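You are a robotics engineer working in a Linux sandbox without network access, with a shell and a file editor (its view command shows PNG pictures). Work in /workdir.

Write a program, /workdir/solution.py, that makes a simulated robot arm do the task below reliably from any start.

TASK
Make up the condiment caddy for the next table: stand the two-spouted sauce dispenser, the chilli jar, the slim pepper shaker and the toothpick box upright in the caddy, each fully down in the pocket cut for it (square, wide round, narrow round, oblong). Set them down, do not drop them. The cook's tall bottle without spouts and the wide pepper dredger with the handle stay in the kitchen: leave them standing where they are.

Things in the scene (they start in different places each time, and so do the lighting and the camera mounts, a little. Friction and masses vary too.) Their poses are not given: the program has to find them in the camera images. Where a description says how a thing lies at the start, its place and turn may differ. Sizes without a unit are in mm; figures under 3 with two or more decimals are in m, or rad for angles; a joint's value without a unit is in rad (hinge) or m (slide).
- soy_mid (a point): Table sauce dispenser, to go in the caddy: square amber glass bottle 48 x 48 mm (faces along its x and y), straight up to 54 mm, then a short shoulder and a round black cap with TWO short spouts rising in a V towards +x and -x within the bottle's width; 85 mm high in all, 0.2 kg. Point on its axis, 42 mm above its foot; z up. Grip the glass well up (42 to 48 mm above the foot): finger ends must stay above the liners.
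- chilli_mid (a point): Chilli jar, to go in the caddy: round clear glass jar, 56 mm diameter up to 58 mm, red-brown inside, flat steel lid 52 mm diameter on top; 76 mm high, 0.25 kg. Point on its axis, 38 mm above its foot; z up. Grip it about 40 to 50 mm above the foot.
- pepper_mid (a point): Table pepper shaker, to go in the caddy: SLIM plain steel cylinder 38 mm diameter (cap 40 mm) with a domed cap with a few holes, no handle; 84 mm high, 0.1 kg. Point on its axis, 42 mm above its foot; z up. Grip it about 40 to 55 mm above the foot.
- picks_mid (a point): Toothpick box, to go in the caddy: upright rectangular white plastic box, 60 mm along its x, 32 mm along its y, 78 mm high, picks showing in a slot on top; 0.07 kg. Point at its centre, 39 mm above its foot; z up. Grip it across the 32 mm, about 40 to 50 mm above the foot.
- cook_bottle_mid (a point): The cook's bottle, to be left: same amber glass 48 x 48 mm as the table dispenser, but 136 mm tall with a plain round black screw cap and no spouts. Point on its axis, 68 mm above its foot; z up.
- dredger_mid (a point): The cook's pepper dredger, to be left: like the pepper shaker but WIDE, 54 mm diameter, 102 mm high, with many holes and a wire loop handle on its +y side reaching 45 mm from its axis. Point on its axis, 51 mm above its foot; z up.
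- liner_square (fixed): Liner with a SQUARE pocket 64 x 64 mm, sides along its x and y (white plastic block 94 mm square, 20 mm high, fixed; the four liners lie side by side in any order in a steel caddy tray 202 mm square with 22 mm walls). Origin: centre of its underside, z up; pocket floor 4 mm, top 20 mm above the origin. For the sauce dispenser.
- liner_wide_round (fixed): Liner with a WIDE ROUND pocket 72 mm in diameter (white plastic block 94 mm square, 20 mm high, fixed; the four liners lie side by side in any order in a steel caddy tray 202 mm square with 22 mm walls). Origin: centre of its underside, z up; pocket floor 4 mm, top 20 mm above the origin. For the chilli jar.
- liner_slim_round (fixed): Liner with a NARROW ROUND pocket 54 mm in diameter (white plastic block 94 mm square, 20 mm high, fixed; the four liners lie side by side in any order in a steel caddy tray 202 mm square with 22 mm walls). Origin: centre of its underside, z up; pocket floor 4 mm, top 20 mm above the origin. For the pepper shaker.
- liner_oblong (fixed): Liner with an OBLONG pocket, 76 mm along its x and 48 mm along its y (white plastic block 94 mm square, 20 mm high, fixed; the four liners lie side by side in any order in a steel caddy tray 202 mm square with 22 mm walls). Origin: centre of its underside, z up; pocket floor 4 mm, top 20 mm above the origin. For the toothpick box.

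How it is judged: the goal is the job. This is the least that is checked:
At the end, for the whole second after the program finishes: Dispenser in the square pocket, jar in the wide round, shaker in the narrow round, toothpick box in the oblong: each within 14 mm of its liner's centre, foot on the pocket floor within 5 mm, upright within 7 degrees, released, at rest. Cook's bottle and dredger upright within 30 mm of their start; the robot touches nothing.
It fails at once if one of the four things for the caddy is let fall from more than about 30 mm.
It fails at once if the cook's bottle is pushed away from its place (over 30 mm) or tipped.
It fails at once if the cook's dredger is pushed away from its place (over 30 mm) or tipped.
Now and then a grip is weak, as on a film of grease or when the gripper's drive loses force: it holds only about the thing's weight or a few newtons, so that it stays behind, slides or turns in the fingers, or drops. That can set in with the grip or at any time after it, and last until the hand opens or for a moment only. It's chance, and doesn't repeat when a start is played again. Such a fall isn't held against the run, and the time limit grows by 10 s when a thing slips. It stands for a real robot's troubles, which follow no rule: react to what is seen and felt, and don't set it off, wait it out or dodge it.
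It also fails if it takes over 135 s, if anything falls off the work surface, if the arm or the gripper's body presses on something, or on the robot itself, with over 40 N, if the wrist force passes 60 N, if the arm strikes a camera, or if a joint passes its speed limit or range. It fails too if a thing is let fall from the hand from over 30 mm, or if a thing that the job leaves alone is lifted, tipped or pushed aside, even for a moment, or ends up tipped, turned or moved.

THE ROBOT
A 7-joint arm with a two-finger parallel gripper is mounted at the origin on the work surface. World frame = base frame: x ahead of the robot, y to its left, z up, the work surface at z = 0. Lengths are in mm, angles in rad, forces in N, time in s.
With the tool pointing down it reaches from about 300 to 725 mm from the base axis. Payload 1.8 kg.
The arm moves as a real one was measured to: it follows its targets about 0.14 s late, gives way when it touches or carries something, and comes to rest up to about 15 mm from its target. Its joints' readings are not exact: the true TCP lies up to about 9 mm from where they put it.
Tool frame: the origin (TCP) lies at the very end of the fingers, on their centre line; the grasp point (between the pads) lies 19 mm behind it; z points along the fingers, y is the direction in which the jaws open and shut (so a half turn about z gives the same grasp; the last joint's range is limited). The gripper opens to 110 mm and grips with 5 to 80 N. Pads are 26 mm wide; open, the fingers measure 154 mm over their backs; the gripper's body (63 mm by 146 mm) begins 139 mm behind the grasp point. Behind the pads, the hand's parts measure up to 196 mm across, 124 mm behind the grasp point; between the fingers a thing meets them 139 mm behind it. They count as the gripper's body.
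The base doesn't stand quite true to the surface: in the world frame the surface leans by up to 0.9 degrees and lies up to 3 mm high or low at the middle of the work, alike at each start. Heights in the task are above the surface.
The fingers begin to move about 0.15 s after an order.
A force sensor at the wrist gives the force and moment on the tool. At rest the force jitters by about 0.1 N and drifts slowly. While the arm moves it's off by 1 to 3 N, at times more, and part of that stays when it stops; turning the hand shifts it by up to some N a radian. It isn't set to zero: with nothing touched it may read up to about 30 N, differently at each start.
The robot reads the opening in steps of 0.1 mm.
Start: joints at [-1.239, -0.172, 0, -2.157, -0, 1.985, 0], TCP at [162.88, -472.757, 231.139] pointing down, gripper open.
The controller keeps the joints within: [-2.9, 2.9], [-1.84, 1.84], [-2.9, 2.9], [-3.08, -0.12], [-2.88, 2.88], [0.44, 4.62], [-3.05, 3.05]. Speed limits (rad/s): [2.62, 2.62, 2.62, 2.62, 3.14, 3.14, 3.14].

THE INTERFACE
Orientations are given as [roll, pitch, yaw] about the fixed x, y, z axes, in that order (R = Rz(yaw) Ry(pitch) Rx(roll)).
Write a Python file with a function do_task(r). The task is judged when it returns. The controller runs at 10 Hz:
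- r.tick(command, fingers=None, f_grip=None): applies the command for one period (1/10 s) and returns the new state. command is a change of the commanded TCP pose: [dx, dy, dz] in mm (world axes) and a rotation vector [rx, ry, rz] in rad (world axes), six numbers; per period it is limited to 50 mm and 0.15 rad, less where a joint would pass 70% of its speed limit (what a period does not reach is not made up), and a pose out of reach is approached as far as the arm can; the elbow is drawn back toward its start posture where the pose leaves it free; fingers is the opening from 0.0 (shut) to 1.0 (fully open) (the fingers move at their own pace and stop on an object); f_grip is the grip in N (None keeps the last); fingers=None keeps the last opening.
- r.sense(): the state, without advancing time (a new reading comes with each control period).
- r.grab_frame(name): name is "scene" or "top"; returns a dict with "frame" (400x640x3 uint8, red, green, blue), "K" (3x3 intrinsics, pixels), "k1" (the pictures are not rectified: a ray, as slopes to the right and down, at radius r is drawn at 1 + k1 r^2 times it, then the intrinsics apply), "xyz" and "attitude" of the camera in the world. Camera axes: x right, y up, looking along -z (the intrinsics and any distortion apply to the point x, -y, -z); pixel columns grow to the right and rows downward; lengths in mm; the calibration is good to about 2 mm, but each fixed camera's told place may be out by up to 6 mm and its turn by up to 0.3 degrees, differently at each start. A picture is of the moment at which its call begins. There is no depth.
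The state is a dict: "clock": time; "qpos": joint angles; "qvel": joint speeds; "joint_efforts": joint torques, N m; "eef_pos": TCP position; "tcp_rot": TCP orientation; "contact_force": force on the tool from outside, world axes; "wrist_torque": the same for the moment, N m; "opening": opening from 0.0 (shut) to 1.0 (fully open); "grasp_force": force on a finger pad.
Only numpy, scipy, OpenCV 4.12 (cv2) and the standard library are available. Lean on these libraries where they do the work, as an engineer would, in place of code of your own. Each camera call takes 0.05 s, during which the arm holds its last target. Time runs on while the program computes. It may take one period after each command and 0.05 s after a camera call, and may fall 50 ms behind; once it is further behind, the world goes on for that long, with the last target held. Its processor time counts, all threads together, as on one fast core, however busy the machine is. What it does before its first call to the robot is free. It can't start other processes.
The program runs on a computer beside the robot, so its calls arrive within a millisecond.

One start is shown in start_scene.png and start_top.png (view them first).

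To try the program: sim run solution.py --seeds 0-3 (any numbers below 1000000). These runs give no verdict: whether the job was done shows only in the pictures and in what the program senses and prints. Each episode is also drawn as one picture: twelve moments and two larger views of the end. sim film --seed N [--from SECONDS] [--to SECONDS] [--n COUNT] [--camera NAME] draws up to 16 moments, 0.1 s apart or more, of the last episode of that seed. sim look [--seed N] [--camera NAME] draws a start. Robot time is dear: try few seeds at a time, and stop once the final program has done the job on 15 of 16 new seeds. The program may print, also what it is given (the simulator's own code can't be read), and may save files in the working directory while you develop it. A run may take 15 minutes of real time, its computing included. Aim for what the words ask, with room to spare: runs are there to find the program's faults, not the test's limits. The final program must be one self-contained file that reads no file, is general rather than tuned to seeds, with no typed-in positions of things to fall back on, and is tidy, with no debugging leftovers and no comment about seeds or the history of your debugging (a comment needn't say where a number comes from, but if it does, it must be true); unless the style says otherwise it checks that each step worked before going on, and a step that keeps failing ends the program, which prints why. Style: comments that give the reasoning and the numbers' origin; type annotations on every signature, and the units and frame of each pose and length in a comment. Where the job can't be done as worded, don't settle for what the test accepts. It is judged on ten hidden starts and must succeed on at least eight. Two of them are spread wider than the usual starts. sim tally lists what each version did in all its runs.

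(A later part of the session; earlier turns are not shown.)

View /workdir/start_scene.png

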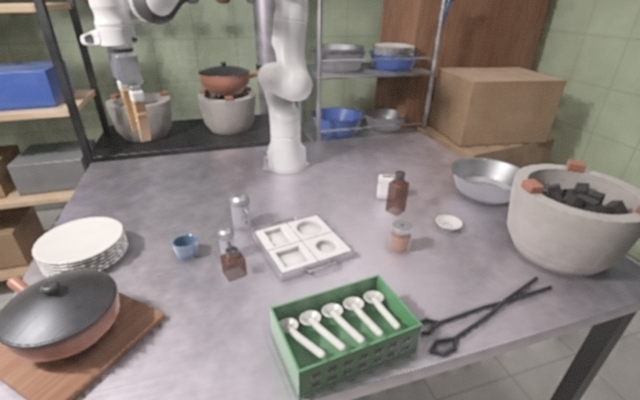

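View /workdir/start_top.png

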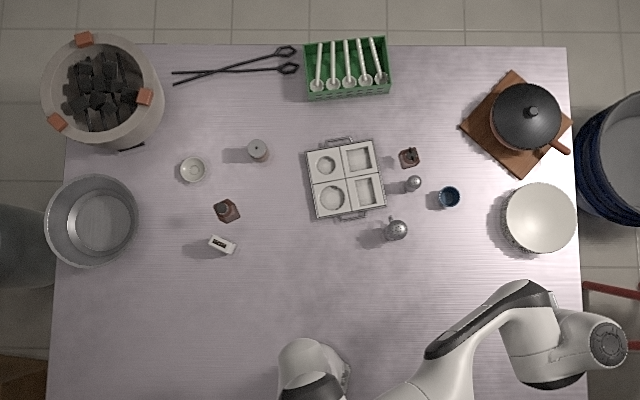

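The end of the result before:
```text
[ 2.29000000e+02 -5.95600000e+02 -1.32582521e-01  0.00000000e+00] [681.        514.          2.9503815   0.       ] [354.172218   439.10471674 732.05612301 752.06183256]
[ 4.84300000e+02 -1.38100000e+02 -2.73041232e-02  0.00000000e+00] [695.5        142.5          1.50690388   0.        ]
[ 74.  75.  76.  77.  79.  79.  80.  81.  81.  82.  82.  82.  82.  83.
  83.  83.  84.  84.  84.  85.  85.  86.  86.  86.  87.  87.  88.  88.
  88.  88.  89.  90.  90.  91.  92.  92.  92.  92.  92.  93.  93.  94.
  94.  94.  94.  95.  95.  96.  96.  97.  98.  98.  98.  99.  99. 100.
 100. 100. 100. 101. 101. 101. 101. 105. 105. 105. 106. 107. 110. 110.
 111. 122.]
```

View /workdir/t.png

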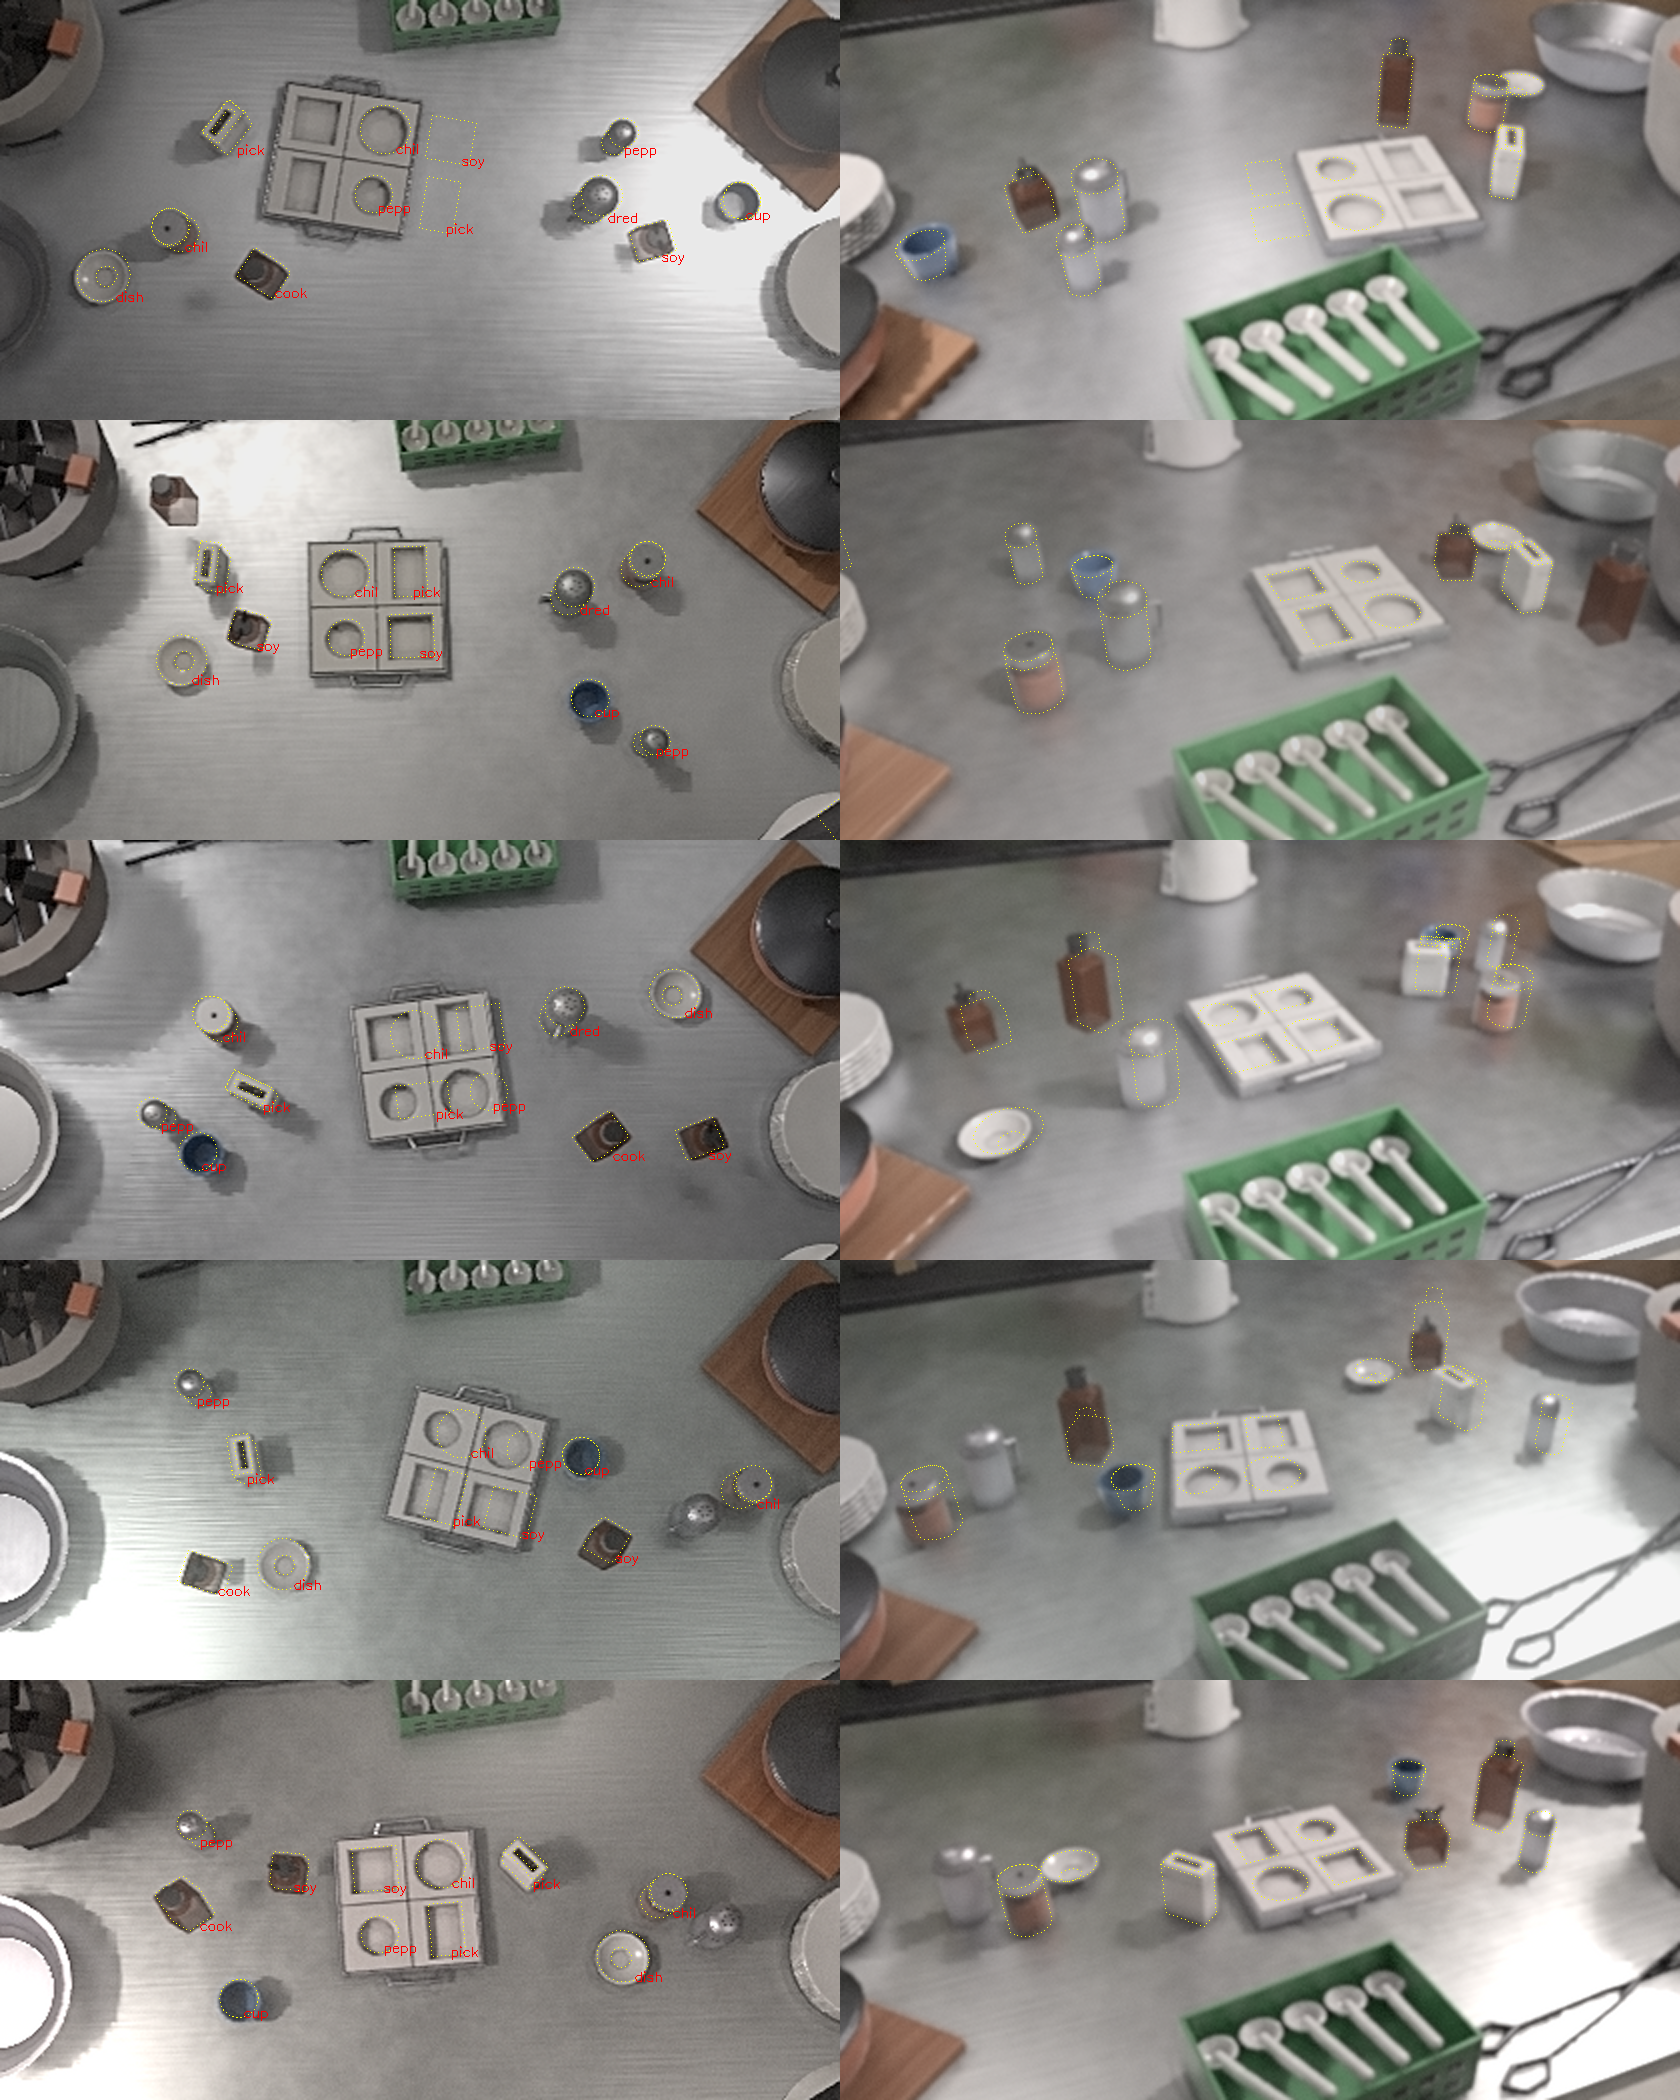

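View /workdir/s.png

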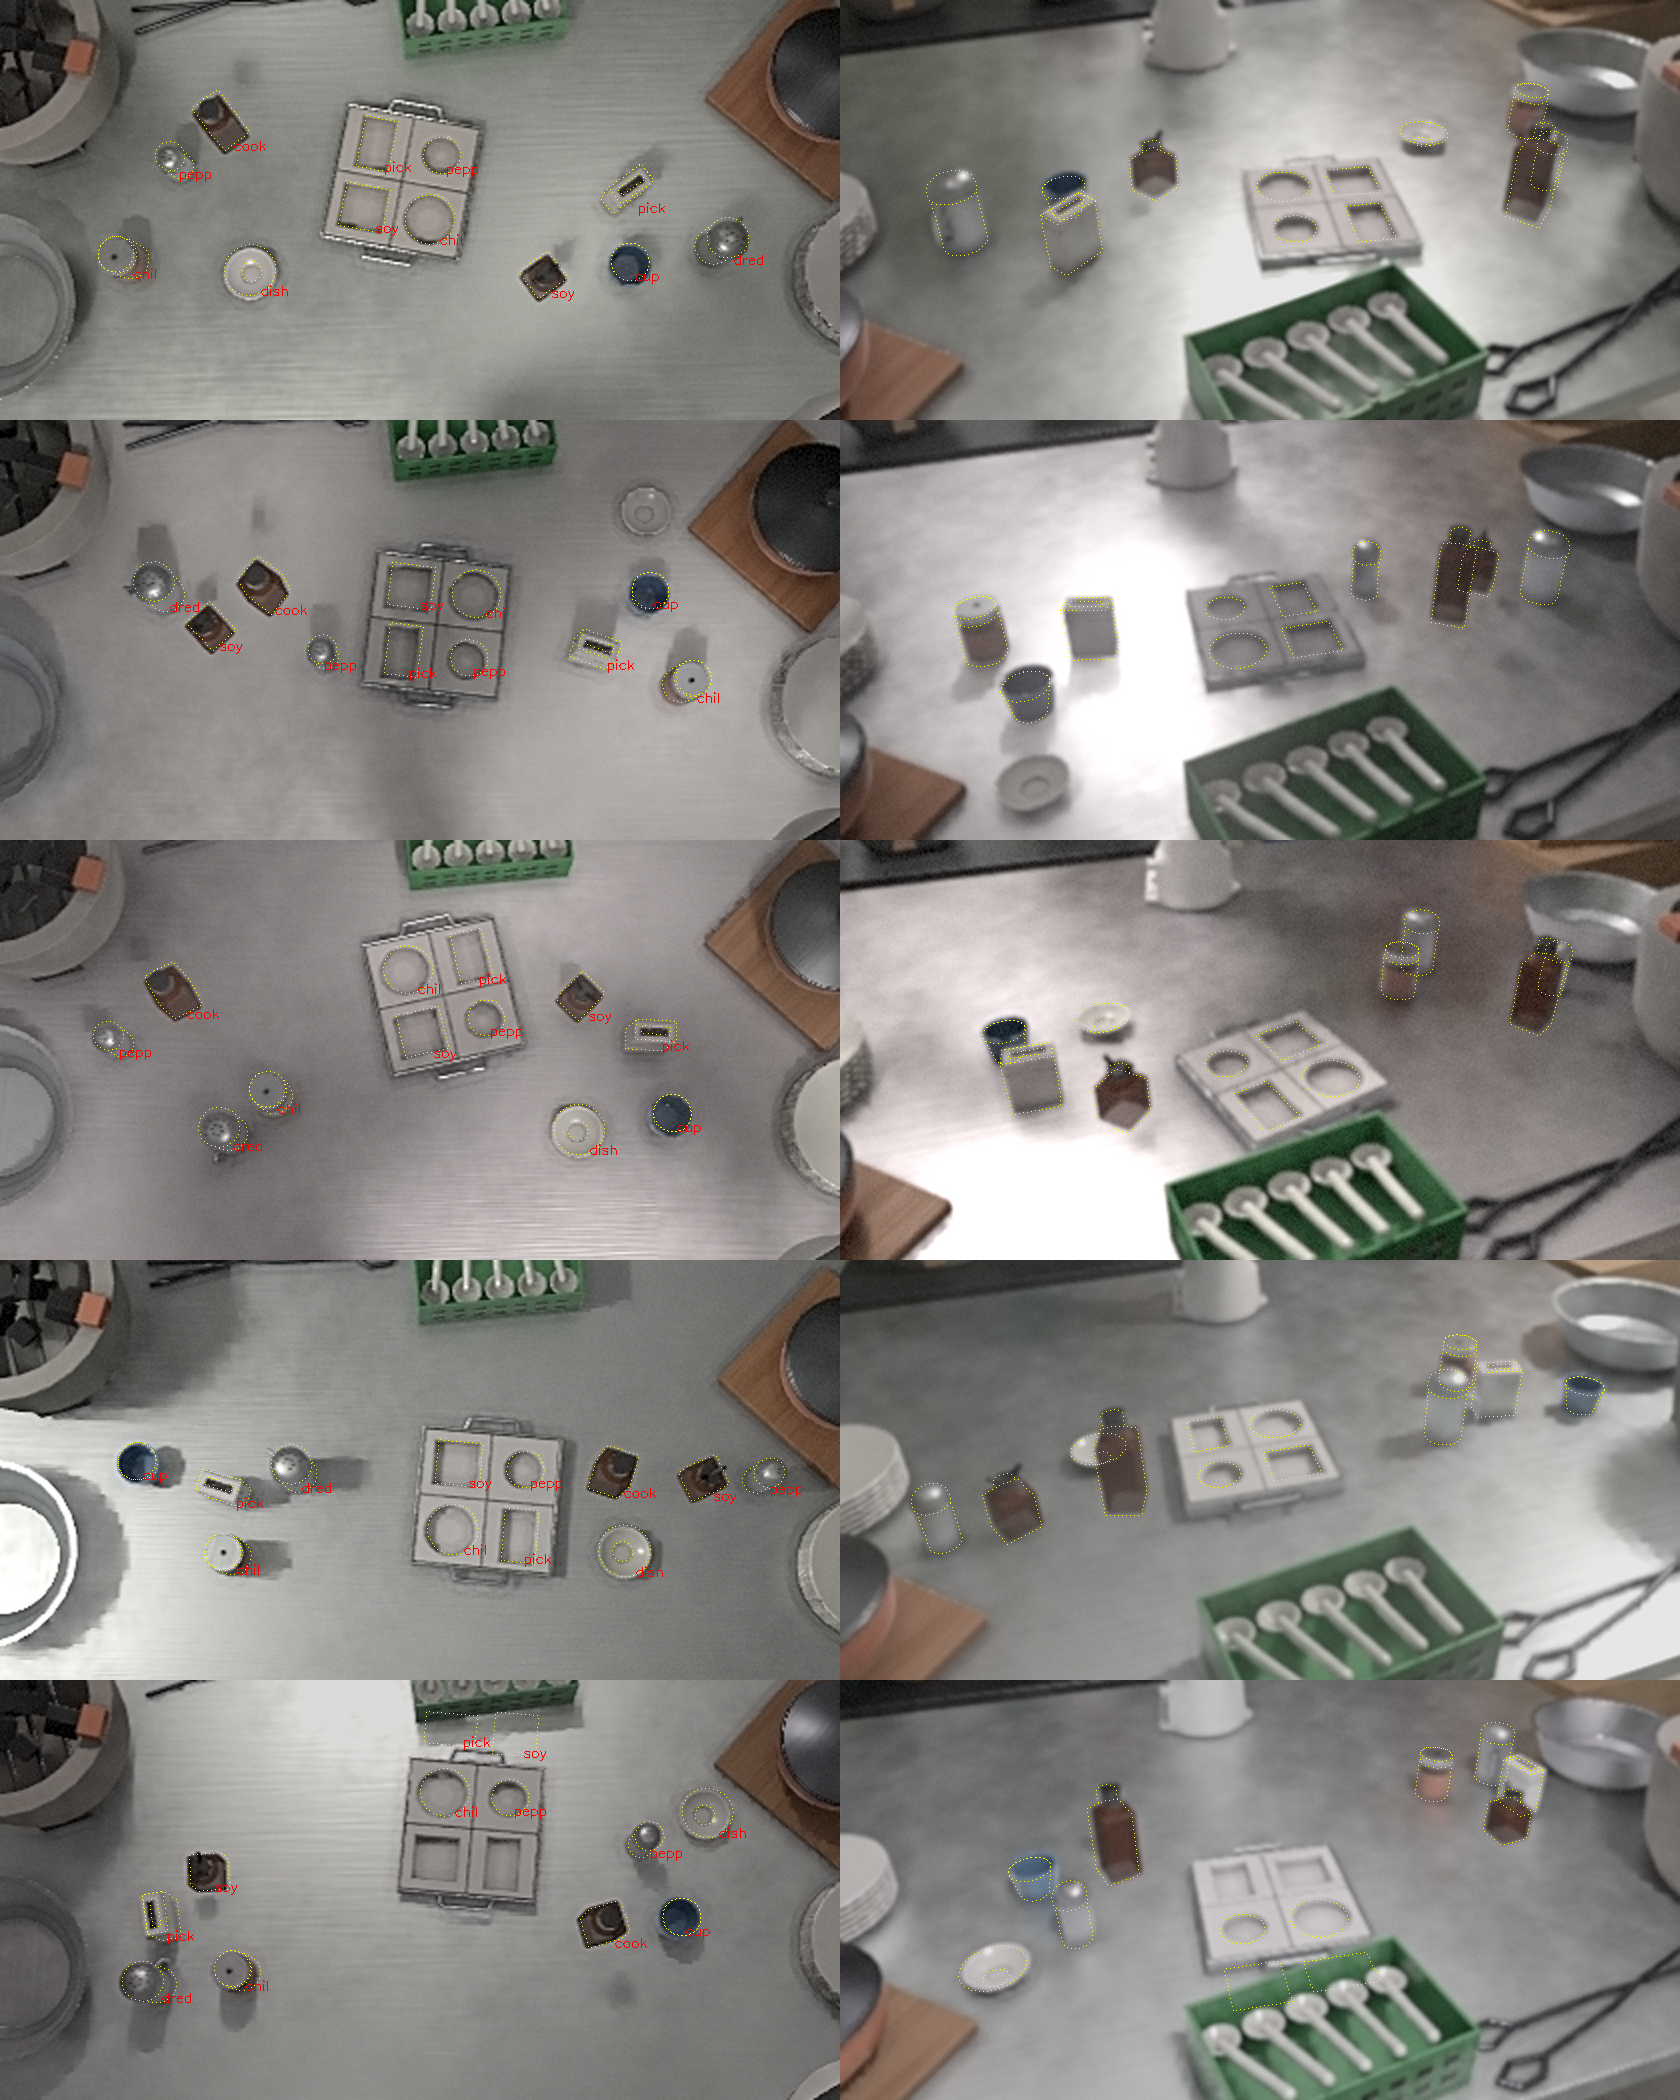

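```bash
cd /workdir; python3 - <<'E'
s=open('p2.py').read()
s=s.replace("self.peaks(CADDY, 3, step=7.0)","self.peaks(CADDY, 6, step=5.0)").replace("if score < 0.6:  # a clear view scores about 1.1","if score < 0.85:  # it scores about 1.2, and up to 0.8 when matched one liner out of step")
s=s.replace("REACH = (270.0, 770.0)","REACH = (270.0, 820.0)").replace("point[0] > 220 - slack","point[0] > 250 - slack")
s=s.replace("self.peaks(shape, 16)","self.peaks(shape, 24)").replace("peaks[:8]]","peaks[:6 if shape.period else 16]]")
open('p2.py','w').write(s)
s=open('p1.py').read()
s=s.replace("    return Shape([cap, body], size=(room, room, height))","""    # The lamps glint near the top of the dome, and it darkens towards its edge.
    glint = [(LIGHT, 0.35, np.vstack([ring(k * diameter, height - 2)[::4] for k in (0.15, 0.35)])),
             (LIGHT, -0.35, ring(0.85 * diameter, height - 8)[::2])]
    return Shape([cap, body], [], glint, (room, room, height))""")
s=s.replace('''    "cup": Shape([np.vstack([ring(37, 1), ring(54, 40)])], [ring(54, 40)],''','''    "cup": Shape([np.vstack([ring(39, 1), ring(56, 41)])], [ring(56, 41)],''')
open('p1.py','w').write(s)
E
export OMP_NUM_THREADS=1 OPENBLAS_NUM_THREADS=1; cat p1.py p2.py > v.py; python3 tv.py 'range(72)' > o.txt; head -3 o.txt; grep -E '!|NONE' o.txt; for k in cad pepp dred chil; do grep -oE "$k [0-9./]+" o.txt | sort | head -8 | xargs; done
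```

```text
0 2.2 4.9s cad 1.24 lm 7 0.7 [-1.   0.5  5.9] soy 2.10/1.01  cook 2.13/1.26  pick 1.68/1.12  chil 1.06/0.34  pepp 1.34/0.53  dred 1.15/0.45  cup 2.23/1.70  dish 1.13/0.68  
1 2.1 5.0s cad 1.22 lm 7 1.8 [0.6 2.7 5.9] soy 2.05/0.94  cook 2.07/0.94  pick 1.73/0.92  chil 1.11/0.42  pepp 1.41/0.84  dred 1.11/0.32  cup 2.07/1.46  dish 0.74/0.29  
2 2.1 4.8s cad 1.22 lm 7 1.8 [0.3 5.  5.1] soy 2.01/1.10  cook 2.28/1.47  pick 2.02/1.14  chil 1.20/0.60  pepp 1.04/0.40  dred 1.15/0.40  cup 2.04/1.33  dish 1.19/0.74  
11 2.1 4.8s cad 1.11 lm 7 1.2 [-0.8  3.5  3.9] soy 2.20/0.93  cook 2.26/0.76  pick 2.00/1.08  chil 0.85/0.19! pepp 1.21/0.46  dred 1.27/0.51  cup 2.20/1.51  dish 1.03/0.57  
23 2.2 4.9s cad 1.19 lm 5 1.9 [-0.7 -7.6  3.5] soy 2.22/1.04  cook 2.21/1.11  pick 1.64/1.07  chil 0.84/0.21  pepp 0.92/0.09! dred 0.81/0.01! cup 2.25/1.51  dish 0.97/0.52  
26 2.3 5.0s cad 1.18 lm 7 1.5 [-0.7 -5.   3.5] soy 2.14/1.14  cook 2.25/1.33  pick 1.49/0.35  chil 1.24/0.67  pepp 1.32/0.68  dred 0.86/0.19! cup 2.01/1.44  dish 1.02/0.57  
31 2.2 4.9s cad 1.12 lm 7 1.9 [-1.2  3.7  5.3] soy 2.24/0.75  cook 2.30/1.13  pick 1.63/0.83  chil 0.76/0.17! pepp 0.84/0.23  dred 1.47/0.84  cup 2.25/1.72  dish 1.13/0.68  
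32 2.2 4.9s cad 1.19 lm 7 0.9 [-0.8  1.3  3. ] soy 2.25/1.25  cook 2.25/1.14  pick 1.36/0.79  chil 0.87/0.19! pepp 1.15/0.50  dred 1.59/0.89  cup 2.03/1.57  dish 1.06/0.61  
40 2.1 4.7s cad 1.21 lm 6 0.6 [-1.3  1.4  6.8] soy 2.13/0.85  cook 1.94/1.09  pick 1.58/0.87  chil 0.86/0.18! pepp 1.28/0.56  dred 1.04/0.38  cup 2.20/1.72  dish 0.78/0.33  
42 2.0 4.6s cad 1.17 lm 5 2.9 [-0.5  0.3  1.8] soy 2.12/0.82  cook 2.17/1.03  pick 1.33/0.50  chil 0.85/0.09! pepp 0.97/0.36  dred 1.06/0.36  cup 2.03/1.39  dish 0.91/0.46  
43 2.1 4.7s cad 1.18 lm 7 0.8 [-1.1  7.4  4.5] soy 1.66/0.20! cook 1.98/0.90  pick 1.85/1.10  chil 0.75/0.01! pepp 0.87/0.33  dred 1.21/0.57  cup 2.03/1.52  dish 1.18/0.73  
45 2.1 4.8s cad 1.18 lm 6 0.4 [-0.7 -1.9 -0.9] soy 1.97/1.08  cook 1.92/1.14  pick 1.96/1.10  chil 0.96/0.35  pepp 1.34/0.55  dred 0.62/0.03! cup 1.92/1.15  dish 1.19/0.68  
57 2.0 4.6s cad 1.18 lm 6 2.9 [-0.7  2.9  1.8] soy 2.05/0.97  cook 1.93/0.97  pick 1.60/0.94  chil 0.92/0.27  pepp 0.77/0.17! dred 1.15/0.29  cup 2.17/1.60  dish 1.04/0.59  
62 2.2 4.9s cad 1.17 lm 7 0.6 [-0.6  2.1 -3.1] soy 2.05/1.12  cook 2.15/1.40  pick 1.48/1.00  chil 1.31/0.71  pepp 1.29/0.50  dred 0.95/0.14! cup 1.94/1.31  dish 0.86/0.38  
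65 2.2 4.9s cad 1.13 lm 5 0.9 [-0.8  1.6  2.9] soy 2.11/1.05  cook 2.12/1.33  pick 1.70/0.95  chil 0.81/0.24  pepp 0.88/0.23  dred 0.83/0.13! cup 2.00/1.41  dish 0.98/0.53  
69 2.2 5.0s cad 1.26 lm 6 0.5 [-0.6 -2.6 -1.3] soy 2.08/1.29  cook 2.14/1.59  pick 1.24/0.41  chil 1.16/0.63  pepp 0.79/0.14! dred 1.49/0.43  cup 2.16/1.50  dish 1.09/0.62  
cad 1.10 cad 1.11 cad 1.11 cad 1.11 cad 1.12 cad 1.13 cad 1.13 cad 1.13
pepp 0.77/0.17 pepp 0.79/0.14 pepp 0.84/0.23 pepp 0.87/0.24 pepp 0.87/0.33 pepp 0.88/0.23 pepp 0.90/0.30 pepp 0.91/0.33
dred 0.62/0.03 dred 0.81/0.01 dred 0.83/0.13 dred 0.86/0.19 dred 0.88/0.34 dred 0.91/0.25 dred 0.91/0.26 dred 0.93/0.23
chil 0.75/0.01 chil 0.76/0.17 chil 0.81/0.24 chil 0.84/0.21 chil 0.85/0.09 chil 0.85/0.19 chil 0.86/0.18 chil 0.87/0.19
```

```bash
cd /workdir; sed -i 's|        txt+=f.{n\[:4\]} {F\[n\].score:.2f}/{m:.2f}{"!" if m<.2 else " "} .|        alt=old(o).get(n);txt+=f"{n[:4]} {F[n].score:.2f}/{m:.2f}"+(f"!{T[n][:2].round()}{alt.pose[:2].round() if alt else None} " if m<.25 else " ")|' tv.py; export OMP_NUM_THREADS=1 OPENBLAS_NUM_THREADS=1; python3 tv.py '[11,23,26,31,32,40,42,43,45,57,62,65,69]' | grep -oE '^[0-9]+|[a-z]+ [0-9./]+![^a-z]*' | xargs
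python3 -c "
from tv import *
D=allsets();L=[]
for i in (1,9,14,23,43,45):
    e=V.Eyes(Fake(D[i]));e.look();c=e.cues['top'];c=cv2.resize(c,(640,400),interpolation=cv2.INTER_AREA)
    m=np.hypot(c[...,0],c[...,1]);L.append(np.dstack([m>.45,m*1.2,np.abs(c[...,2])>.6]).clip(0,1)*255)
cv2.imwrite('t.png',np.vstack([np.hstack(L[i:i+2]) for i in (0,2,4)]).astype(np.uint8))"
```

View /workdir/t.png

```text
11 chil 0.85/0.19![407. 416.][ 570. -584.] 23 chil 0.84/0.21![615. 245.][ 381. -263.] pepp 0.92/0.09![491. 237.][ 372. -267.] dred 0.81/0.01![ 378. -256.][801. -84.] 26 dred 0.86/0.19![ 586. -219.][796. 1.] 31 chil 0.76/0.17![457. 128.][ 681. -434.] pepp 0.84/0.23![463. 404.][811. -88.] 32 chil 0.87/0.19![460. 247.][ 697. -446.] 40 chil 0.86/0.18![482. 306.][ 694. -445.] 42 chil 0.85/0.09![409. 285.][ 696. -444.] 43 soy 1.66/0.20![ 417. -405.][ 575. -590.] chil 0.75/0.01![519. 276.][ 571. -585.] 45 dred 0.62/0.03![ 458. -404.][787. -45.] 57 pepp 0.77/0.17![604. 358.][803. 2.] 62 dred 0.95/0.14![583. 367.][797. -41.] 65 chil 0.81/0.24![444. 219.][ 681. -453.] pepp 0.88/0.23![514. 448.][792. 11.] dred 0.83/0.13![384. 274.][ 807. -135.] 69 pepp 0.79/0.14![ 631. -219.][802. -42.]
```

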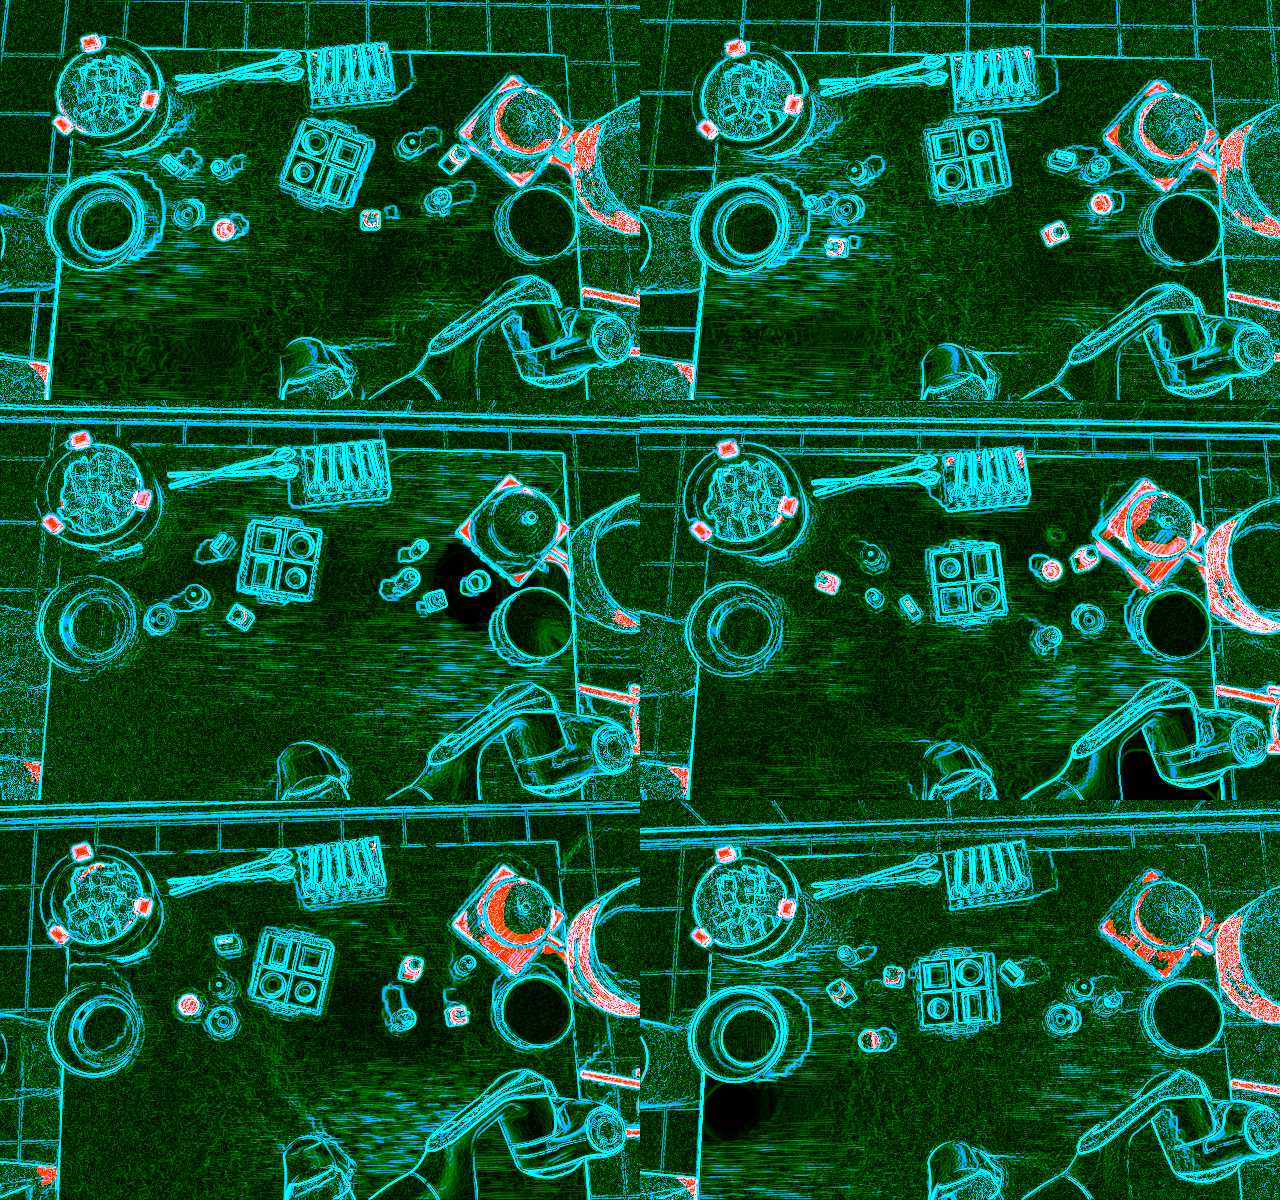

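```bash
cd /workdir; python3 - <<'E'
s=open('p2.py').read()
s=s.replace('''        self.blurred = np.empty(0)

    def photograph(self, name: str, count: int) -> Array:
        """Feature picture of the mean of `count` frames, which takes out most of the noise."""
        frames = [self.robot.grab_frame(name)["frame"] for _ in range(count)]
        return features(np.mean(frames, 0, dtype=np.float32))
''','''        self.blurred = self.coloured = np.empty(0)

    def photograph(self, name: str, count: int) -> Array:
        """Mean of `count` frames, which takes out most of the noise."""
        return np.mean([self.robot.grab_frame(name)["frame"] for _ in range(count)], 0, dtype=np.float32)
''')
s=s.replace('''        self.cues = {name: self.photograph(name, 4) for name in ("top", "scene")}
''','''        pictures = {name: self.photograph(name, 4) for name in ("top", "scene")}
        self.cues = {name: features(picture) for name, picture in pictures.items()}
        log = np.log(pictures["top"] + 12.0)
        hue = log - np.median(log, (0, 1))  # the grey table fills most of the picture
        self.coloured = (np.ptp(hue, axis=2) > 0.25).astype(np.float32)
''')
s=s.replace("cues = self.photograph(name, 2)","cues = features(self.photograph(name, 2))")
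s=s.replace('''        """Refine `pose` and score it in both pictures; the scene view is softer and counts less."""
        pose, score = self.refine(shape, pose)
        return Find(shape, pose, score + 0.7 * self.side_match(shape, pose, 1.5)[1])
''','''        """Refine `pose` and score it in both pictures; the scene view is softer and counts less."""
        pose, score = self.refine(shape, pose)
        # Colour all round it means that the match is on a basket or a board, not on the table.
        around = self.calibration.on_table(pose[:2], shape.size[2] / 2) + ring(2 * shape.radius + 36, 0)
        clutter = sample(self.coloured, self.calibration.cameras["top"].project(around)).mean()
        return Find(shape, pose, score + 0.7 * self.side_match(shape, pose, 1.5)[1] - max(clutter - 0.15, 0))
''')
s=s.replace('''            options[name] = [self.rate''','''            if name in POCKETS:  # what is to be moved stands where the hand can get at it
                peaks = [p for p in peaks if within_reach(p, -45)]
            options[name] = [self.rate''')
s=s.replace("peaks[:6 if shape.period else 16]]","peaks[:6 if shape.period else 12]]")
s=s.replace('''        return assign(options)
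''','''        return assign(options)

    def clutter_map(self, known: list[Find]) -> Array:
        """For each pixel of the top picture, the distance (pixels) to a strong edge of no known thing."""
        edges = cv2.resize(np.hypot(self.blurred[..., EDGE_COS], self.blurred[..., EDGE_SIN]), None,
                           fx=1 / ZOOM, fy=1 / ZOOM, interpolation=cv2.INTER_AREA)
        mask = (edges > 0.45).astype(np.uint8)
        for find in known:
            hull = np.round(outline(self.template("top", find.shape, find.pose).pixels)).astype(np.int32)
            cv2.fillConvexPoly(mask, hull, 0)
            cv2.polylines(mask, [hull], True, 0, thickness=9)
        return cv2.distanceTransform(1 - mask, cv2.DIST_L2, 3)
''')
s=s.replace('''def apart(''','''def sample(picture: Array, pixels: Array) -> Array:
    """Values of a one-channel picture at `pixels` (N x 2)."""
    return ndimage.map_coordinates(picture, pixels.T[::-1], order=1, mode="nearest")


def apart(''')
open('p2.py','w').write(s)
E
cat > p3.py <<'E'


# --------------------------------------------------------------------------------------- arm

TICK = 0.1  # s
FULL_OPENING = 110.0  # mm
GRIP = 30.0  # N; some ten times the heaviest item's weight
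SPEED = 380.0  # top speed of the empty hand, mm/s
TURN_SPEED = 1.25  # rad/s; the controller allows 1.5
SAFE_HEIGHT = 175.0  # TCP above the table, mm; clears the 136 mm bottle even when the arm sags


def pointing_down(yaw: float) -> Rotation:
    """Tool orientation with the fingers down and its x axis at `yaw` (rad, world)."""
    return Rotation.from_euler("xyz", [np.pi, 0, yaw])


class Arm:
    """Moves the true TCP: the readings are corrected, and the arm's give is integrated away."""

    def __init__(self, robot: Any, calibration: Calibration) -> None:
        self.robot, self.calibration = robot, calibration
        self.state = robot.sense()
        self.goal, self.goal_turn = self.tcp, self.orientation  # mm, world
        self.history = [(self.goal, self.goal_turn)] * 2
        self.lead = np.zeros(6)  # how far the command has been pushed past the goal, mm and rad
        self.jaws = FULL_OPENING  # ordered opening, mm

    @property
    def tcp(self) -> Array:
        """Best estimate of the true TCP, mm, world."""
        told = self.state["eef_pos"]
        return told + jacobian(self.state["qpos"], told) @ self.calibration.joint_errors

    @property
    def orientation(self) -> Rotation:
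        """Orientation of the tool in the world."""
        return Rotation.from_euler("xyz", self.state["tcp_rot"])

    @property
    def opening(self) -> float:
        """Distance between the pads, mm."""
        return self.state["opening"] * FULL_OPENING

    def step(self, goal: Array, goal_turn: Rotation, gain: float | Array = 0.0) -> None:
        """Advance one period towards this pose (mm, world), making up `gain` of the tracking error."""
        # The arm follows nearly two periods late, so it is compared with the goal of that time.
        (older, older_turn), (newer, newer_turn) = self.history
        turn_error = [(past * self.orientation.inv()).as_rotvec() for past in (older_turn, newer_turn)]
        error = np.r_[0.7 * older + 0.3 * newer - self.tcp, 0.7 * turn_error[0] + 0.3 * turn_error[1]]
        limit = np.repeat([30.0, 0.06], 3)  # twice the arm's give: a blocked arm must not wind up
        lead = np.clip(self.lead + gain * error, -limit, limit)
        command = np.r_[goal - self.goal, (goal_turn * self.goal_turn.inv()).as_rotvec()] + lead - self.lead
        self.state = self.robot.tick(command, self.jaws / FULL_OPENING, GRIP)
        self.history = [self.history[1], (goal, goal_turn)]
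        self.goal, self.goal_turn, self.lead = goal, goal_turn, lead

    def hold(self, periods: int) -> Array:
        """Keep the command for some periods; returns the mean wrist force (N, world)."""
        forces = []
        for _ in range(periods):
            self.step(self.goal, self.goal_turn)
            forces.append(self.state["contact_force"])
        return np.mean(forces, 0)

    def move(self, goal: Array, goal_turn: Rotation | None = None, speed: float = SPEED,
             watch: Callable[[], None] | None = None) -> None:
        """Go straight to a pose (mm, world), starting and stopping gently; `watch` may raise to stop it."""
        start, start_turn = self.goal, self.goal_turn
        swing = np.zeros(3) if goal_turn is None else (goal_turn * start_turn.inv()).as_rotvec()
        length, angle = np.linalg.norm(goal - start), np.linalg.norm(swing)
        cruise = max(length / speed, angle / TURN_SPEED, 1e-3)
        ramp = min(0.6, max(np.sqrt(length / 700), np.sqrt(angle / 3), TICK))  # about 700 mm/s^2, 3 rad/s^2
        periods = int(np.ceil((max(cruise, ramp) + ramp) / TICK))
        middle = (np.arange(periods) + 0.5) * TICK
        pace = np.minimum(1, np.minimum(middle, middle[::-1]) / ramp)
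        for share in np.cumsum(pace) / pace.sum():
            self.step(start + share * (goal - start), Rotation.from_rotvec(share * swing) * start_turn, 0.2)
            if watch:
                watch()

    def settle(self, tolerance: float = 1.5, watch: Callable[[], None] | None = None) -> None:
        """Work off the remaining error until it is within `tolerance` (mm), for at most 2 s."""
        for _ in range(20):
            before = self.tcp
            self.step(self.goal, self.goal_turn, 0.3)
            if watch:
                watch()
            if max(np.linalg.norm(self.goal - self.tcp), np.linalg.norm(before - self.tcp)) < tolerance:
                return
        if np.linalg.norm(self.goal - self.tcp) > 6:
            raise Setback("the arm does not get to its place")

    def set_jaws(self, opening: float) -> None:
        """Move the fingers to `opening` (mm) over three periods, so that they do not strike."""
        for self.jaws in np.linspace(self.opening, opening, 4)[1:]:
            self.hold(1)

    def lower_until_touch(self, depth: float, watch: Callable[[], None] | None = None) -> bool:
        """Lower the tool slowly, by at most `depth` (mm), until it meets resistance; True if it did."""
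        free_force, bottom = self.hold(2)[2], self.goal[2] - depth
        for _ in range(int(depth / 3) + 12):
            before = self.tcp[2]
            goal = np.r_[self.goal[:2], max(self.goal[2] - 3, bottom)]
            self.step(goal, self.goal_turn, np.array([0.3, 0.3, 0.15, 0.3, 0.3, 0.3]))
            if watch:
                watch()
            # Motion alone can show as 3 N, so a small force counts only if the tool has stopped too.
            push = self.state["contact_force"][2] - free_force
            if push > 8 or (push > 3.5 and before - self.tcp[2] < 0.8):
                self.rest_here()
                return True
            if self.tcp[2] < bottom + 1:
                break
        self.rest_here()
        return False

    def rest_here(self) -> None:
        """Make the present height the goal, which takes the pressure off whatever is touched."""
        self.move_goal = None
        self.step(np.r_[self.goal[:2], self.tcp[2]], self.goal_turn)
        self.history = [(self.goal, self.goal_turn)] * 2


# ------------------------------------------------------------------------------------ planning

GRASP_HEIGHT = 45.0  # of the grasp point above an item's foot, within the advice for all four, mm
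TIP_HEIGHT = GRASP_HEIGHT - 19  # of the TCP above the foot, mm
WIDTHS = {"soy": 48.0, "chilli": 56.0, "pepper": 38.0, "picks": 32.0}  # between the pads, mm


def hand_points(opening: float) -> Array:
    """Points (mm, tool frame) on the outside of the fingers when they are `opening` mm apart."""
    back = np.linspace(0, FINGER_BACK[-1], 12)
    outer = opening / 2 + np.interp(back, FINGER_BACK, FINGER_THICKNESS)
    return np.array([(x, side * y, -z) for z, edge in zip(back, outer) for y in (opening / 2, edge)
                     for side in (-1, 1) for x in (-PAD_WIDTH / 2, 0, PAD_WIDTH / 2)])


def clearance(points: Array, others: list[Find]) -> float:
    """Least distance (mm) between points (x, y, height above the table) and other things."""
    return min((np.maximum(distance_to(other.shape, other.pose, points),
                           points[:, 2] - other.pose[3] - other.shape.size[2]).min() for other in others),
               default=np.inf)


@dataclass
class Grasp:
    """A way to have the hand round a standing item."""
    yaw: float  # of the tool's x axis, rad, world
    gap: float  # between the item and each open finger, mm
    merit: float  # free room round the fingers, mm, less a little for unknown edges near them


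class Setback(Exception):
    """A step went wrong in a way that a fresh look and another try may mend."""


class Job:
    """The task itself."""

    def __init__(self, robot: Any) -> None:
        self.eyes = Eyes(robot)
        self.calibration = self.eyes.calibration
        self.arm = Arm(robot, self.calibration)
        self.caddy = np.zeros(4)
        self.pockets: dict[str, Array] = {}
        self.things: dict[str, Find] = {}
        self.clutter = np.empty(0)
        self.placed: set[str] = set()

    def survey(self) -> None:
        """Find everything and calibrate, in turn, since each needs the other."""
        eyes = self.eyes
        eyes.look()
        caddy = eyes.find_caddy()
        eyes.add_landmark(CADDY, caddy, LINER_TOP, 9.0)
        self.calibration.solve()
        things = eyes.find_things(caddy)
        missing = [name for name in (*POCKETS, "cook_bottle") if name not in things]
        if missing:
            raise Failure(f"cannot find: {', '.join(missing)}")
        for name in (*POCKETS, "cook_bottle"):
            eyes.add_landmark(things[name].shape, things[name].pose, 0.6 * SHAPES[name].size[2], 2.5)
        before = self.calibration.cameras["top"]
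        pixels = {name: before.project(self.calibration.on_table(find.pose[:2], 0.6 * find.shape.size[2]))
                  for name, find in {**things, "caddy": Find(CADDY, caddy, 0)}.items()}
        self.show_fingers()
        self.calibration.solve()
        found = {}
        for name, find in {**things, "caddy": Find(CADDY, caddy, 0)}.items():
            xy = self.calibration.from_top(pixels[name], 0.6 * find.shape.size[2])[:2]
            found[name] = Find(find.shape, np.r_[xy, find.pose[2:]], find.score)
        self.caddy = eyes.refine(CADDY, found.pop("caddy").pose)[0]
        self.things = found
        self.pockets = eyes.find_pockets(self.caddy)
        self.clutter = eyes.clutter_map([*found.values(), Find(CADDY, self.caddy, 0)])

    def show_fingers(self) -> None:
        """Show the shut fingers to both cameras at places spread over the working range."""
        arm, seen = self.arm, {"top": 0, "scene": 0}
        arm.jaws = 0.0
        for bearing in (-0.45, 0.0, 0.45):
            # Leaning outwards by 1 rad brings the tips out from under the arm for the top camera.
            lean = Rotation.from_euler("yz", [-1.0, bearing]) * pointing_down(-np.pi / 2)
            arm.move(turn(bearing) @ [650.0, 0, SAFE_HEIGHT + 15], lean)
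            arm.hold(4)
            for name in seen:
                seen[name] += self.eyes.add_sighting(name, arm.robot.sense())
        if min(seen.values()) == 0:
            raise Failure("the cameras cannot see the fingers")

    def grasps(self, name: str, pose: Array, others: list[Find]) -> list[Grasp]:
        """The ways to have the hand round the item `name` standing at `pose`."""
        step = SHAPES[name].period or np.pi / 12
        grasps = []
        for yaw in pose[2] + np.arange(0, np.pi - 0.01, step):
            points = pointing_down(yaw).apply(hand_points(WIDTHS[name])) + [*pose[:2], pose[3] + TIP_HEIGHT]
            room = clearance(points, others)
            pixels = self.calibration.cameras["top"].project(points[points[:, 2] < 120])
            unknown = 2.8 * sample(self.clutter, pixels).min()  # a pixel is about 2.8 mm
            # The room is shared between the inside and the outside of the fingers.
            gap = float(np.clip(min(room, max(unknown, 16)) / 2, 5, 13))
            grasps.append(Grasp(yaw, gap, min(room, 34) + 0.4 * min(unknown, 30)))
        return grasps

    def others(self, things: dict[str, Find], name: str) -> list[Find]:
        """Everything but the item `name`."""
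        return [find for other, find in things.items() if other != name]

    def next_move(self) -> tuple[str, Grasp, Grasp]:
        """The item to move now, with its grasps, from the order whose tightest moments have most room."""
        waiting = [name for name in POCKETS if name not in self.placed]
        known: dict[tuple[frozenset[str], str], tuple[Grasp, Grasp]] = {}

        def best(moved: frozenset[str], name: str) -> tuple[Grasp, Grasp]:
            if (moved, name) not in known:
                layout = {**self.things, **{n: Find(SHAPES[n], self.pockets[n], 0) for n in moved}}
                others = self.others(layout, name)
                pairs = itertools.product(self.grasps(name, layout[name].pose, others),
                                          self.grasps(name, self.pockets[name], others))
                known[moved, name] = max(pairs, key=lambda pair: pair[0].merit + pair[1].merit
                                         - 2 * abs(half_turns_off(pair[0].yaw - pair[1].yaw)))
            return known[moved, name]

        def risk(order: tuple[str, ...]) -> float:
            return sum(np.exp(-grasp.merit / 6) for i, name in enumerate(order)
                       for grasp in best(frozenset(order[:i]), name))

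        name = min(itertools.permutations(waiting), key=risk)[0]
        return name, *best(frozenset(), name)

    def carry_height(self, name: str, start: Array, end: Array, yaws: tuple[float, float]) -> float:
        """Lowest height (mm) of the item's foot at which it and the hand pass everything with room to spare."""
        load = np.vstack([hand_points(WIDTHS[name])] + [ring(2 * SHAPES[name].radius, TIP_HEIGHT - z)[::2] for z in (0, 40)])
        others = self.others(self.things, name)
        shares = np.linspace(0, 1, int(apart(start, end) / 12) + 2)
        swept = [pointing_down(yaws[0] + s * (yaws[1] - yaws[0])).apply(load)
                 + [*(start + s * (end - start))[:2], TIP_HEIGHT] for s in shares]
        for height in np.arange(LINER_TOP + 24, SAFE_HEIGHT, 10):
            if clearance(np.vstack(swept) + [0, 0, height], others) > 20:
                break
        return float(height)

    def transfer(self, name: str, take: Grasp, put: Grasp) -> None:
        """Move one item into its pocket."""
        arm, point = self.arm, self.calibration.on_table
        start, end, width = self.things[name].pose, self.pockets[name], WIDTHS[name]
        yaws = wrist_angles(arm.goal_turn, (take.yaw, put.yaw), (start, end))
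        height = self.carry_height(name, start, end, yaws)
        print(name, start.round(1), end.round(1), take, put, round(height), round(arm.state["clock"], 1))

        arm.jaws = width + 2 * take.gap
        arm.move(point(start[:2], SAFE_HEIGHT), pointing_down(yaws[0]))
        arm.move(point(start[:2], start[3] + SHAPES[name].size[2] + 14))
        arm.settle(2.5)
        free = arm.state["contact_force"]

        def unhindered() -> None:
            if np.linalg.norm(arm.state["contact_force"] - free) > 9:
                raise Setback(f"the fingers met something on the way down to {name}")

        arm.move(point(start[:2], start[3] + TIP_HEIGHT), speed=90, watch=unhindered)
        arm.settle(1.2, unhindered)
        arm.set_jaws(width - 4)
        arm.jaws = 0.0
        arm.hold(3)
        held, tips = arm.opening, arm.tcp[2] - point(start[:2], start[3])[2]
        print(' held', round(held, 1), (arm.tcp - arm.goal).round(1))
        if abs(held - width) > 5:
            raise Setback(f"the fingers closed to {held:.0f} mm on {name}")

        def still_held() -> None:
            if abs(arm.opening - held) > 6:
                raise Setback(f"{name} slipped from the fingers")

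        arm.move(point(start[:2], height + tips), speed=200, watch=still_held)
        arm.move(point(end[:2], height + tips), pointing_down(yaws[1]), 280, still_held)
        arm.move(point(end[:2], LINER_TOP + 12 + tips), speed=200, watch=still_held)
        arm.settle(1.2, still_held)
        touched = arm.lower_until_touch(12 + 16 + 6, still_held)
        short = arm.tcp[2] - point(end[:2], POCKET_FLOOR + tips)[2]
        print(' touched', touched, round(short, 1), (arm.tcp - arm.goal).round(1))
        arm.set_jaws(width + 2 * put.gap)
        arm.hold(2)
        self.things[name] = Find(SHAPES[name], end, 0)
        self.placed.add(name)
        arm.move(point(end[:2], SAFE_HEIGHT), speed=250)

    def stand_clear(self) -> None:
        """Swing the arm out of the cameras' view of the table."""
        arm = self.arm
        arm.move(np.r_[arm.goal[:2], max(arm.goal[2], SAFE_HEIGHT + 10)])
        bearing = np.copysign(1.2, arm.goal[1])
        arm.move(turn(bearing) @ [420.0, 0, 260.0], pointing_down(bearing - arm.state["qpos"][6]))
        arm.hold(2)

    def run(self) -> None:
        """Do the job."""
        self.survey()
        c = self.calibration
        print('cal', (c.unknowns).round(1), c.table.round(4), '\n', c.misfits(c.unknowns).round(1).tolist())
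        while len(self.placed) < 4:
            self.transfer(*self.next_move())
        self.stand_clear()
        self.eyes.look()
        for name, pose in self.pockets.items():
            f = self.eyes.rate(SHAPES[name], pose)
            print('end', name, (f.pose - pose).round(2), round(f.score, 2))


def half_turns_off(angle: float) -> float:
    """`angle` (rad) less whole half turns, which leave a grasp the same."""
    return (angle + np.pi / 2) % np.pi - np.pi / 2


def wrist_angles(now: Rotation, yaws: tuple[float, float], places: tuple[Array, Array]) -> tuple[float, float]:
    """The two tool yaws (rad, world), give or take half turns, that need least turning from `now`.

    With the tool down, the last joint stands at about the place's bearing less the yaw.
    """
    jaw_axis = now.apply([1.0, 0, 0])
    present = np.arctan2(jaw_axis[1], jaw_axis[0])
    choices = [[y for y in yaw + np.pi * np.arange(-3, 4) if abs(np.arctan2(place[1], place[0]) - y) < 2.3]
               for yaw, place in zip(yaws, places)]
    return min(itertools.product(*choices), key=lambda pair: abs(pair[0] - present) + 2 * abs(pair[1] - pair[0]))


def do_task(r: Any) -> None:
    """Entry point."""
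    try:
        Job(r).run()
    except (Failure, Setback) as failure:
        print(f"Giving up: {failure}")
E
cat > wrap.py <<'E'


_do=do_task
class _Rec:
    def __init__(s,r): s.r=r;s.log=[];s.frames=[]
    def sense(s): return s.r.sense()
    def tick(s,c,f=None,g=None):
        st=s.r.tick(c,f,g);s.log.append((np.array(c),f,st,_A[0].goal.copy() if _A else None,_A[0].tcp if _A else None));return st
    def grab_frame(s,n):
        f=s.r.grab_frame(n);s.frames.append((n,f,s.r.sense()));return f
_A=[]
_ai=Arm.__init__
def _i(s,*a): _ai(s,*a);_A.append(s)
Arm.__init__=_i
def do_task(r):
    import pickle
    R=_Rec(r);_A.clear()
    try:_do(R)
    finally:
        k=int(abs(R.frames[0][1]['xyz'][0])*1000)%100000;print('log',k)
        pickle.dump((R.log,R.frames),open(f'data/run{k}.pkl','wb'))
E
export OMP_NUM_THREADS=1 OPENBLAS_NUM_THREADS=1; cat p1.py p2.py > v.py; python3 tv.py 'range(72)' > o.txt; head -1 o.txt;  grep -oE '^[0-9]+|[a-z]+ [0-9./]+![^a-z]*|NONE' o.txt| xargs;  cat p1.py p2.py p3.py wrap.py > dev.py; sim run dev.py --seeds 0
```

```text
0 2.4 5.2s cad 1.24 lm 7 0.7 [-1.   0.5  5.9] soy 2.10/0.94 cook 2.13/1.48 pick 1.68/1.08 chil 1.06/0.34 pepp 1.34/0.89 dred 1.15/0.50 cup 2.23/1.70 dish 1.13/0.68 
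0 1 2 3 4 5 6 7 8 9 10 dish 0.67/0.22![ 439. -367.]N 11 12 13 14 15 16 17 18 19 20 21 22 23 pepp 0.92/0.20![491. 237.][ 372. -267.] dred 0.81/0.11![ 378. -256.][791. 4.] 24 25 26 27 28 29 30 31 32 33 34 35 36 37 dred 0.93/0.23![ 457. -385.][ 802. -134.] 38 39 40 41 42 43 chil 0.75/0.21![519. 276.][ 464. -389.] 44 45 dred 0.62/0.03![ 458. -404.][787. -45.] 46 47 48 49 50 51 52 53 54 dish 0.70/0.25![432. 368.]N 55 56 57 58 59 60 61 62 dred 0.95/0.24![583. 367.][792. 9.] 63 64 65 66 67 68 69 70 71
seed 0: ran (19.35 s, 6.25 s of it while the program computed)
  peaks (forces smoothed over 0.04 s; joint_speed as a share of its limit): {'wrist_N': 9.47, 'joint_speed': 0.7}
  printed:
    cal [ 0.4  0.2  0.4  0.3 -0.4 -0.1  0.1  0.7 -0.8 -0.4 -0.7 -0.6 -0.2  0.7
     -0.2 -0.4 -0.1  0.  -0.   0.8  0.2  0.4] [1.5686 0.0016 0.0029] 
     [[0.0, 0.2], [0.0, -0.1], [0.7, -0.5], [-0.3, -0.2], [0.4, 0.3], [-0.9, 0.4], [0.3, -0.3], [0.5, -0.0], [0.1, 0.8], [-0.3, -0.2], [-1.6, -1.1], [-0.1, 0.3]]
    chilli [ 644.1 -256.1    0.     0. ] [655.2  18.6   1.2   6. ] Grasp(yaw=np.float64(1.5707963267948966), gap=8.0, merit=np.float32(39.53904)) Grasp(yaw=np.float64(2.800129264996878), gap=12.325385093688965, merit=np.float32(43.86031)) 46 12.6
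    Giving up: the arm does not get to its place
    log 47018
seed 0 drawn, picture: /workdir/pics/film_14_0.png
1 run
```

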